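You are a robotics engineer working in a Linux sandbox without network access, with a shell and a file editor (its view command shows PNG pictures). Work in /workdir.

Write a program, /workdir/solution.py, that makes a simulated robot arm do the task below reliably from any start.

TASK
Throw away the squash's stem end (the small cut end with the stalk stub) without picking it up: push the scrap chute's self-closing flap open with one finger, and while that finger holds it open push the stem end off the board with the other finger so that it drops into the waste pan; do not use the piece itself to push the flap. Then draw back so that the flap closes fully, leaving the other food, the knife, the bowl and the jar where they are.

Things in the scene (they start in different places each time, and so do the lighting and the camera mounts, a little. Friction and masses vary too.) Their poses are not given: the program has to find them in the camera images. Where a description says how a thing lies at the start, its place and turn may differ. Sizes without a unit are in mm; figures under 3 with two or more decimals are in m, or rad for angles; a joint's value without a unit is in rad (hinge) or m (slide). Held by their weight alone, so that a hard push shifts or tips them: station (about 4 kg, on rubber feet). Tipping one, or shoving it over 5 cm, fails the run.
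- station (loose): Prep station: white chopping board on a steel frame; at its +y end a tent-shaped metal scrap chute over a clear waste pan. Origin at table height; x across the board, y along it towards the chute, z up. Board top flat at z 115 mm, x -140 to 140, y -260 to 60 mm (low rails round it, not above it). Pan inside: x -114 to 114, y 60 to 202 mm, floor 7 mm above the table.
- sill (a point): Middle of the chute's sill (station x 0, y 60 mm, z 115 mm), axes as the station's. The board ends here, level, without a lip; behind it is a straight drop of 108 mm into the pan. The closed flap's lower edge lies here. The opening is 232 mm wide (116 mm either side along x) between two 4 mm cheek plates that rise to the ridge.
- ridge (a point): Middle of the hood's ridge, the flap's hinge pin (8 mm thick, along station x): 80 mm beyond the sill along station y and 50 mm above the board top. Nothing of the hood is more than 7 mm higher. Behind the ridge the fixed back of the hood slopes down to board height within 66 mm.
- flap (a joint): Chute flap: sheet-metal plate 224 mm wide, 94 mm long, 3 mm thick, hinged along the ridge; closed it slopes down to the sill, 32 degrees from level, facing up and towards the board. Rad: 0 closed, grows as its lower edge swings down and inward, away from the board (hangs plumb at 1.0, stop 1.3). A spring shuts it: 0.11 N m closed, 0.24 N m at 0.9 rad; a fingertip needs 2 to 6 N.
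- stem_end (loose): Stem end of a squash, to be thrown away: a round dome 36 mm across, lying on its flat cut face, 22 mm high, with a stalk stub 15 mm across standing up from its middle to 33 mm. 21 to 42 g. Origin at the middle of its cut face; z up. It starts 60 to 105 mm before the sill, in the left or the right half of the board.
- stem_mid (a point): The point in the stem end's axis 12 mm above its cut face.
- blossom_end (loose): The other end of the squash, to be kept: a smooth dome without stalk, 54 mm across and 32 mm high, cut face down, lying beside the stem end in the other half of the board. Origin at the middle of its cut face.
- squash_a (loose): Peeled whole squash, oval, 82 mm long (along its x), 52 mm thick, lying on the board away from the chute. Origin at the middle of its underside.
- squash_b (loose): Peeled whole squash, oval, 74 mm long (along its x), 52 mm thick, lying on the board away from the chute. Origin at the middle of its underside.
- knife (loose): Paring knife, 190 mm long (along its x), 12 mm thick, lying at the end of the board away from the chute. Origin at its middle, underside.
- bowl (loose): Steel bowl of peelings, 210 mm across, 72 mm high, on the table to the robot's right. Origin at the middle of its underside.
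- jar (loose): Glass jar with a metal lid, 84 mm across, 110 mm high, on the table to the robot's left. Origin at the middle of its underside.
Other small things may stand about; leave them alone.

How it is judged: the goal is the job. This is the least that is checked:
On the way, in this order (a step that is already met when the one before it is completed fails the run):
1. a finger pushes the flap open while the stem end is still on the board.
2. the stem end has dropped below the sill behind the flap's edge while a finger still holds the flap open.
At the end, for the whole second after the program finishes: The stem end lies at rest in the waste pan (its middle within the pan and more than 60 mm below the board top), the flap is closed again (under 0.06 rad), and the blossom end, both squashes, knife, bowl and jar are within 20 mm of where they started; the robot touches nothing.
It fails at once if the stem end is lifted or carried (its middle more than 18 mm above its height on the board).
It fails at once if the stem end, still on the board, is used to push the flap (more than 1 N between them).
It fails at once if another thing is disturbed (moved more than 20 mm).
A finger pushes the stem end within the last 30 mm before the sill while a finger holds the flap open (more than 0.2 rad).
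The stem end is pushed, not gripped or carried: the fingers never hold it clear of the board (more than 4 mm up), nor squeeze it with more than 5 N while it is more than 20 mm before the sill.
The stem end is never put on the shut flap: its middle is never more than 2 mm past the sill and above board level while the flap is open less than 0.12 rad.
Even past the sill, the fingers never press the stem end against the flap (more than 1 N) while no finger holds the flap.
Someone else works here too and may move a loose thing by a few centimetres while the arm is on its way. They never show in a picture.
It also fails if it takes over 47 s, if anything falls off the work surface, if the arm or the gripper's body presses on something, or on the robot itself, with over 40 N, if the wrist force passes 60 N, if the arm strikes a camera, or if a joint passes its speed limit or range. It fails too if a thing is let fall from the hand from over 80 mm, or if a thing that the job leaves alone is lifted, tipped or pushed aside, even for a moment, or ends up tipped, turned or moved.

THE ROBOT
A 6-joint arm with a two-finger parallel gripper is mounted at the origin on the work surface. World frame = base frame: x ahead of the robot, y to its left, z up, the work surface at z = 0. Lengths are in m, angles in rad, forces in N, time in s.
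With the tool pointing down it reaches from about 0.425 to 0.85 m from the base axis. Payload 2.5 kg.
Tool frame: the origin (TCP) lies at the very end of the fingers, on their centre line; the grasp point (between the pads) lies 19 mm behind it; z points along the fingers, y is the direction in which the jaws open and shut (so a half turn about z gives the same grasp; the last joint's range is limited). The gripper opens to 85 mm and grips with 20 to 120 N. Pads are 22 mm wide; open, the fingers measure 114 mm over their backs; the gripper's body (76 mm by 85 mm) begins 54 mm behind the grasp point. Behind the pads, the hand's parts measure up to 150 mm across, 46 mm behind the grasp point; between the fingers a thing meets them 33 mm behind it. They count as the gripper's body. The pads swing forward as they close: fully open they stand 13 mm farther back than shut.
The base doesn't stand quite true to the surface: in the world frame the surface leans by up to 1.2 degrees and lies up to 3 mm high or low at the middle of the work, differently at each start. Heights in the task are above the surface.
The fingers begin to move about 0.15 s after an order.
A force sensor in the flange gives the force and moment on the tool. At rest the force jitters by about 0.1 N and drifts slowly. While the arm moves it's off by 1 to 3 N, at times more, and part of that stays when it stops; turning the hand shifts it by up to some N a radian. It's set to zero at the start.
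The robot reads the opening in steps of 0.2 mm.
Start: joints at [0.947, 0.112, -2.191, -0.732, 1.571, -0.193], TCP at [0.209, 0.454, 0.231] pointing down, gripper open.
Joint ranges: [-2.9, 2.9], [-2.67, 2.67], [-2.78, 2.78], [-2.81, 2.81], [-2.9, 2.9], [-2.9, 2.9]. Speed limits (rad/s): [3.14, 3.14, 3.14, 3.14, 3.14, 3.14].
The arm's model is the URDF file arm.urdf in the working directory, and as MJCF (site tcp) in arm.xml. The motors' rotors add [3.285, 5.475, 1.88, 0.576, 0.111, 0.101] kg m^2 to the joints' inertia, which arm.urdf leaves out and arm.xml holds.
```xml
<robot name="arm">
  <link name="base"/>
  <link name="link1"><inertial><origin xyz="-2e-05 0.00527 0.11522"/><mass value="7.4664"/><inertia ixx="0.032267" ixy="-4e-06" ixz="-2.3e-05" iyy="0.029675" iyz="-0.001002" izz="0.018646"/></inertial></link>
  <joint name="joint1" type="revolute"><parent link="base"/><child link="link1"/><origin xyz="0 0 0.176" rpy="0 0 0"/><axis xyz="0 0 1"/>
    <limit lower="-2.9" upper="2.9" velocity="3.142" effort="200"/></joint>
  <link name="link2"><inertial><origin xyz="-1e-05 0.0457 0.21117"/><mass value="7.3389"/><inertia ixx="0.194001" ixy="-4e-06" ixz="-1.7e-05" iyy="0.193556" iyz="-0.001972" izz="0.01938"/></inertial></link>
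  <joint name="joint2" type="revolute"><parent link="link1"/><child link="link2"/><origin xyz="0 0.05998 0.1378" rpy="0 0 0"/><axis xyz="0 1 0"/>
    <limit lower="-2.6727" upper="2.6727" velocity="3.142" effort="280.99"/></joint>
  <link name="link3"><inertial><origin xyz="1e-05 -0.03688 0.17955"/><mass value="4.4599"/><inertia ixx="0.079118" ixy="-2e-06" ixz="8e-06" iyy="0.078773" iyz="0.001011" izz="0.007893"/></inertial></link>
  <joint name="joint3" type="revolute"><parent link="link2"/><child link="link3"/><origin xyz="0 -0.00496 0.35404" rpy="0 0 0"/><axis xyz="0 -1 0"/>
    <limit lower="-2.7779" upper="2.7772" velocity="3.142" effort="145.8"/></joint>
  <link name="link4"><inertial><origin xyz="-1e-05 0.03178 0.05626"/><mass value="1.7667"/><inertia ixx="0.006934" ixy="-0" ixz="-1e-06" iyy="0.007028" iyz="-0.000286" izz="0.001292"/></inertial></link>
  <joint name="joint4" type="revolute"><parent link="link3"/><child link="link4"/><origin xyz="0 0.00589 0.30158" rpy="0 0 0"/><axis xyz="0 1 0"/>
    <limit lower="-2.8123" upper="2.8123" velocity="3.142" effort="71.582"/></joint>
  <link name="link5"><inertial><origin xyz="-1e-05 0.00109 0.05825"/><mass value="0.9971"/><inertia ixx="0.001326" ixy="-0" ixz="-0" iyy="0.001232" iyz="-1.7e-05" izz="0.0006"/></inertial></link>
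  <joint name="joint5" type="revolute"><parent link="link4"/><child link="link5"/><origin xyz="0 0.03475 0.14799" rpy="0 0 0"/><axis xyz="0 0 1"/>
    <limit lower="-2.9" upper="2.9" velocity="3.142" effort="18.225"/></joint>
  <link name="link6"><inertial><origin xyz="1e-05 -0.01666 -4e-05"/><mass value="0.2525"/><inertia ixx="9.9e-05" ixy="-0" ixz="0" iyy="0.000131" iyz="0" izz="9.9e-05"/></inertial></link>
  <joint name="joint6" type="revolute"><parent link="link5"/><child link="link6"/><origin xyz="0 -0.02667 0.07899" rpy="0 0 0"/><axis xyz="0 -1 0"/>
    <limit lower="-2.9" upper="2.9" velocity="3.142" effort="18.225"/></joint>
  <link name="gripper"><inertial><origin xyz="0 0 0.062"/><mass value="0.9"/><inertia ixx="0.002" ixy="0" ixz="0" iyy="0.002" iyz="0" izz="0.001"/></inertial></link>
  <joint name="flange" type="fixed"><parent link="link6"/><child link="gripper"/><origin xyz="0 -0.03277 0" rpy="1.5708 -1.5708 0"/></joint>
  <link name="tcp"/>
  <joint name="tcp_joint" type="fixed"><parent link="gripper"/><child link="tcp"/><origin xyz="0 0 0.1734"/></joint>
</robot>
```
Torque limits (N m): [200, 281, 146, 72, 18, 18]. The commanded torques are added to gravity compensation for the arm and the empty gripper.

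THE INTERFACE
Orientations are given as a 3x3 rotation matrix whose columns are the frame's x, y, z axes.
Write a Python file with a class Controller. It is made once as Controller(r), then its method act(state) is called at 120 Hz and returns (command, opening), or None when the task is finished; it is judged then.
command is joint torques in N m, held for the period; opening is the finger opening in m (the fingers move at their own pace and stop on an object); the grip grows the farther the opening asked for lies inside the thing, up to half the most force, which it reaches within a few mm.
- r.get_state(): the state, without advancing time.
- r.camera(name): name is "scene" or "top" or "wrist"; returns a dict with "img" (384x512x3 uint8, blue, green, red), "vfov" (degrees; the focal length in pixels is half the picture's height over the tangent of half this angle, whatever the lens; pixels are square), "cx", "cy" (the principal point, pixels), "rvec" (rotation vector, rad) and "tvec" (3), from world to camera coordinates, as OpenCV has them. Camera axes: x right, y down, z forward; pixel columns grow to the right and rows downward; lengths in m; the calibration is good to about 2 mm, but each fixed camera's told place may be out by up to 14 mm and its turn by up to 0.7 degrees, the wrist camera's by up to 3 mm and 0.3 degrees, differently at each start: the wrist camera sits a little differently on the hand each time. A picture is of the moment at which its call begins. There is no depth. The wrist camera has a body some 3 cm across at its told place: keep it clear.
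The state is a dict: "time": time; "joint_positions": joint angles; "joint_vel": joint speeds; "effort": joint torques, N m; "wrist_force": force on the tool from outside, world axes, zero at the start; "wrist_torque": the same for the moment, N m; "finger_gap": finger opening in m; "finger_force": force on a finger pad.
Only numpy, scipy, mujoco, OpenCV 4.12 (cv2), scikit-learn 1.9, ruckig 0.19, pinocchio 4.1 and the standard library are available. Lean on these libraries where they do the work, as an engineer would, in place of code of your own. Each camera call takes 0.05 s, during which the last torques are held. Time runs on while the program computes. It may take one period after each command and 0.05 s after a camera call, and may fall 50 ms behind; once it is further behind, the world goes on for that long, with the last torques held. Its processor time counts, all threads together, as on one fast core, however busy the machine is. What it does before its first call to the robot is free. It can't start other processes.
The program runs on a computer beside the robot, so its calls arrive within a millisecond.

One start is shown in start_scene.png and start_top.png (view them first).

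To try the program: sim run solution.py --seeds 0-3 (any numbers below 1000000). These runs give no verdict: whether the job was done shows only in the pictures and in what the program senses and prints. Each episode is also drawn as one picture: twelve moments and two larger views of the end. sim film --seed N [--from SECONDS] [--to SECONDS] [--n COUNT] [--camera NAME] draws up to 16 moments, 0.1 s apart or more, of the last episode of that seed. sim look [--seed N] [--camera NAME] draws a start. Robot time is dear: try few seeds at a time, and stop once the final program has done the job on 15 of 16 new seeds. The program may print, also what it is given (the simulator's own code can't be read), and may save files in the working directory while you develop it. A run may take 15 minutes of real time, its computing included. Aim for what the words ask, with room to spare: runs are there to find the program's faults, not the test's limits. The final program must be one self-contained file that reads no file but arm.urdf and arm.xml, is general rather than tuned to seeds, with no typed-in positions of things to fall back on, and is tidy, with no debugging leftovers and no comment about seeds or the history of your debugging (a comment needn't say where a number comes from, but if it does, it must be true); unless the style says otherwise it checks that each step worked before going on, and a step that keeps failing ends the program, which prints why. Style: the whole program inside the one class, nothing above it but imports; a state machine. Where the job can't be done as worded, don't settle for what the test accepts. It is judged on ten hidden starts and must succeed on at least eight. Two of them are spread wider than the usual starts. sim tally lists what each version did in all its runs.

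```bash
cd /workdir; ls -la; cat arm.xml; sim --help; nproc
```

View /workdir/start_scene.png

View /workdir/start_top.png

```text
total 544
drwxr-xr-x  3 agent agent   4096 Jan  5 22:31 .
drwxr-xr-x 23 root  root    4096 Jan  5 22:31 ..
-rw-r--r--  1 agent agent   3065 Jan  1  1970 arm.urdf
-rw-r--r--  1 agent agent   2103 Jan  1  1970 arm.xml
drwxr-xr-x  2 agent agent   4096 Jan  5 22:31 pics
-rw-r--r--  1 agent agent 277218 Jan  1  1970 start_scene.png
-rw-r--r--  1 agent agent 256404 Jan  1  1970 start_top.png
<mujoco model="arm">
  <compiler angle="radian" eulerseq="XYZ"/>
  <worldbody>
    <body name="link1" pos="0 0 0.176" euler="0 0 0">
      <joint name="joint1" axis="0 0 1" range="-2.9 2.9" armature="3.28"/>
      <inertial pos="-2e-05 0.00527 0.11522" mass="7.4664" fullinertia="0.032267 0.029675 0.018646 -4e-06 -2.3e-05 -0.001002"/>
      <body name="link2" pos="0 0.05998 0.1378" euler="0 0 0">
        <joint name="joint2" axis="0 1 0" range="-2.6727 2.6727" armature="5.47"/>
        <inertial pos="-1e-05 0.0457 0.21117" mass="7.3389" fullinertia="0.194001 0.193556 0.01938 -4e-06 -1.7e-05 -0.001972"/>
        <body name="link3" pos="0 -0.00496 0.35404" euler="0 0 0">
          <joint name="joint3" axis="0 -1 0" range="-2.7779 2.7772" armature="1.88"/>
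          <inertial pos="1e-05 -0.03688 0.17955" mass="4.4599" fullinertia="0.079118 0.078773 0.007893 -2e-06 8e-06 0.001011"/>
          <body name="link4" pos="0 0.00589 0.30158" euler="0 0 0">
            <joint name="joint4" axis="0 1 0" range="-2.8123 2.8123" armature="0.576"/>
            <inertial pos="-1e-05 0.03178 0.05626" mass="1.7667" fullinertia="0.006934 0.007028 0.001292 -0 -1e-06 -0.000286"/>
            <body name="link5" pos="0 0.03475 0.14799" euler="0 0 0">
              <joint name="joint5" axis="0 0 1" range="-2.9 2.9" armature="0.111"/>
              <inertial pos="-1e-05 0.00109 0.05825" mass="0.9971" fullinertia="0.001326 0.001232 0.0006 -0 -0 -1.7e-05"/>
              <body name="link6" pos="0 -0.02667 0.07899" euler="0 0 0">
                <joint name="joint6" axis="0 -1 0" range="-2.9 2.9" armature="0.101"/>
                <inertial pos="1e-05 -0.01666 -4e-05" mass="0.2525" fullinertia="9.9e-05 0.000131 9.9e-05 -0 0 0"/>
                <body name="gripper" pos="0 -0.03277 0" euler="1.5708 -1.5708 0">
                  <inertial pos="0 0 0.062" mass="0.9" diaginertia="0.002 0.002 0.001"/>
                  <site name="tcp" pos="0 0 0.1734"/>
                </body>
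              </body>
            </body>
          </body>
        </body>
      </body>
    </body>
  </worldbody>
</mujoco>usage: sim [-h] {run,look,film,tally} ...

positional arguments:
  {run,look,film,tally}

options:
  -h, --help            show this help message and exit
4
```

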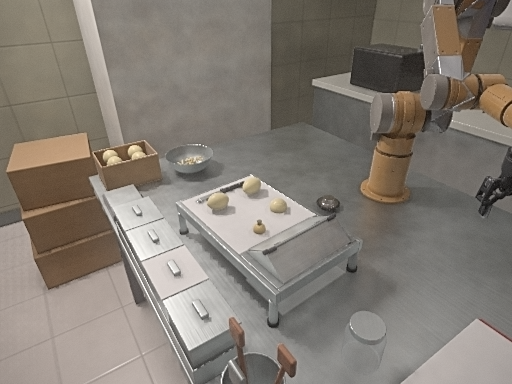

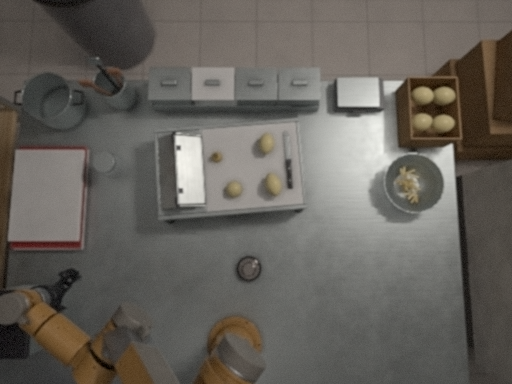

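```bash
cd /workdir; for c in run look film tally; do sim $c --help; done; sim look --seed 1; sim look --seed 2 --camera top; sim look --seed 1 --camera wrist; ls pics; which python python3
```

```text
usage: sim run [-h] [--seeds SEEDS] [--film] program

positional arguments:
  program

options:
  -h, --help     show this help message and exit
  --seeds SEEDS
  --film
usage: sim look [-h] [--seed SEED] [--camera CAMERA]

options:
  -h, --help       show this help message and exit
  --seed SEED
  --camera CAMERA
usage: sim film [-h] [--seed SEED] [--from START] [--to STOP] [--n N]
                [--camera CAMERA]

options:
  -h, --help       show this help message and exit
  --seed SEED
  --from START
  --to STOP
  --n N
  --camera CAMERA
usage: sim tally [-h] [program]

positional arguments:
  program

options:
  -h, --help  show this help message and exit
picture: /workdir/pics/look_1.png
picture: /workdir/pics/look_2.png
picture: /workdir/pics/look_3.png
look_1.png
look_2.png
look_3.png
/bin/python
/bin/python3
```

View /workdir/pics/look_1.png

View /workdir/pics/look_2.png

View /workdir/pics/look_3.png

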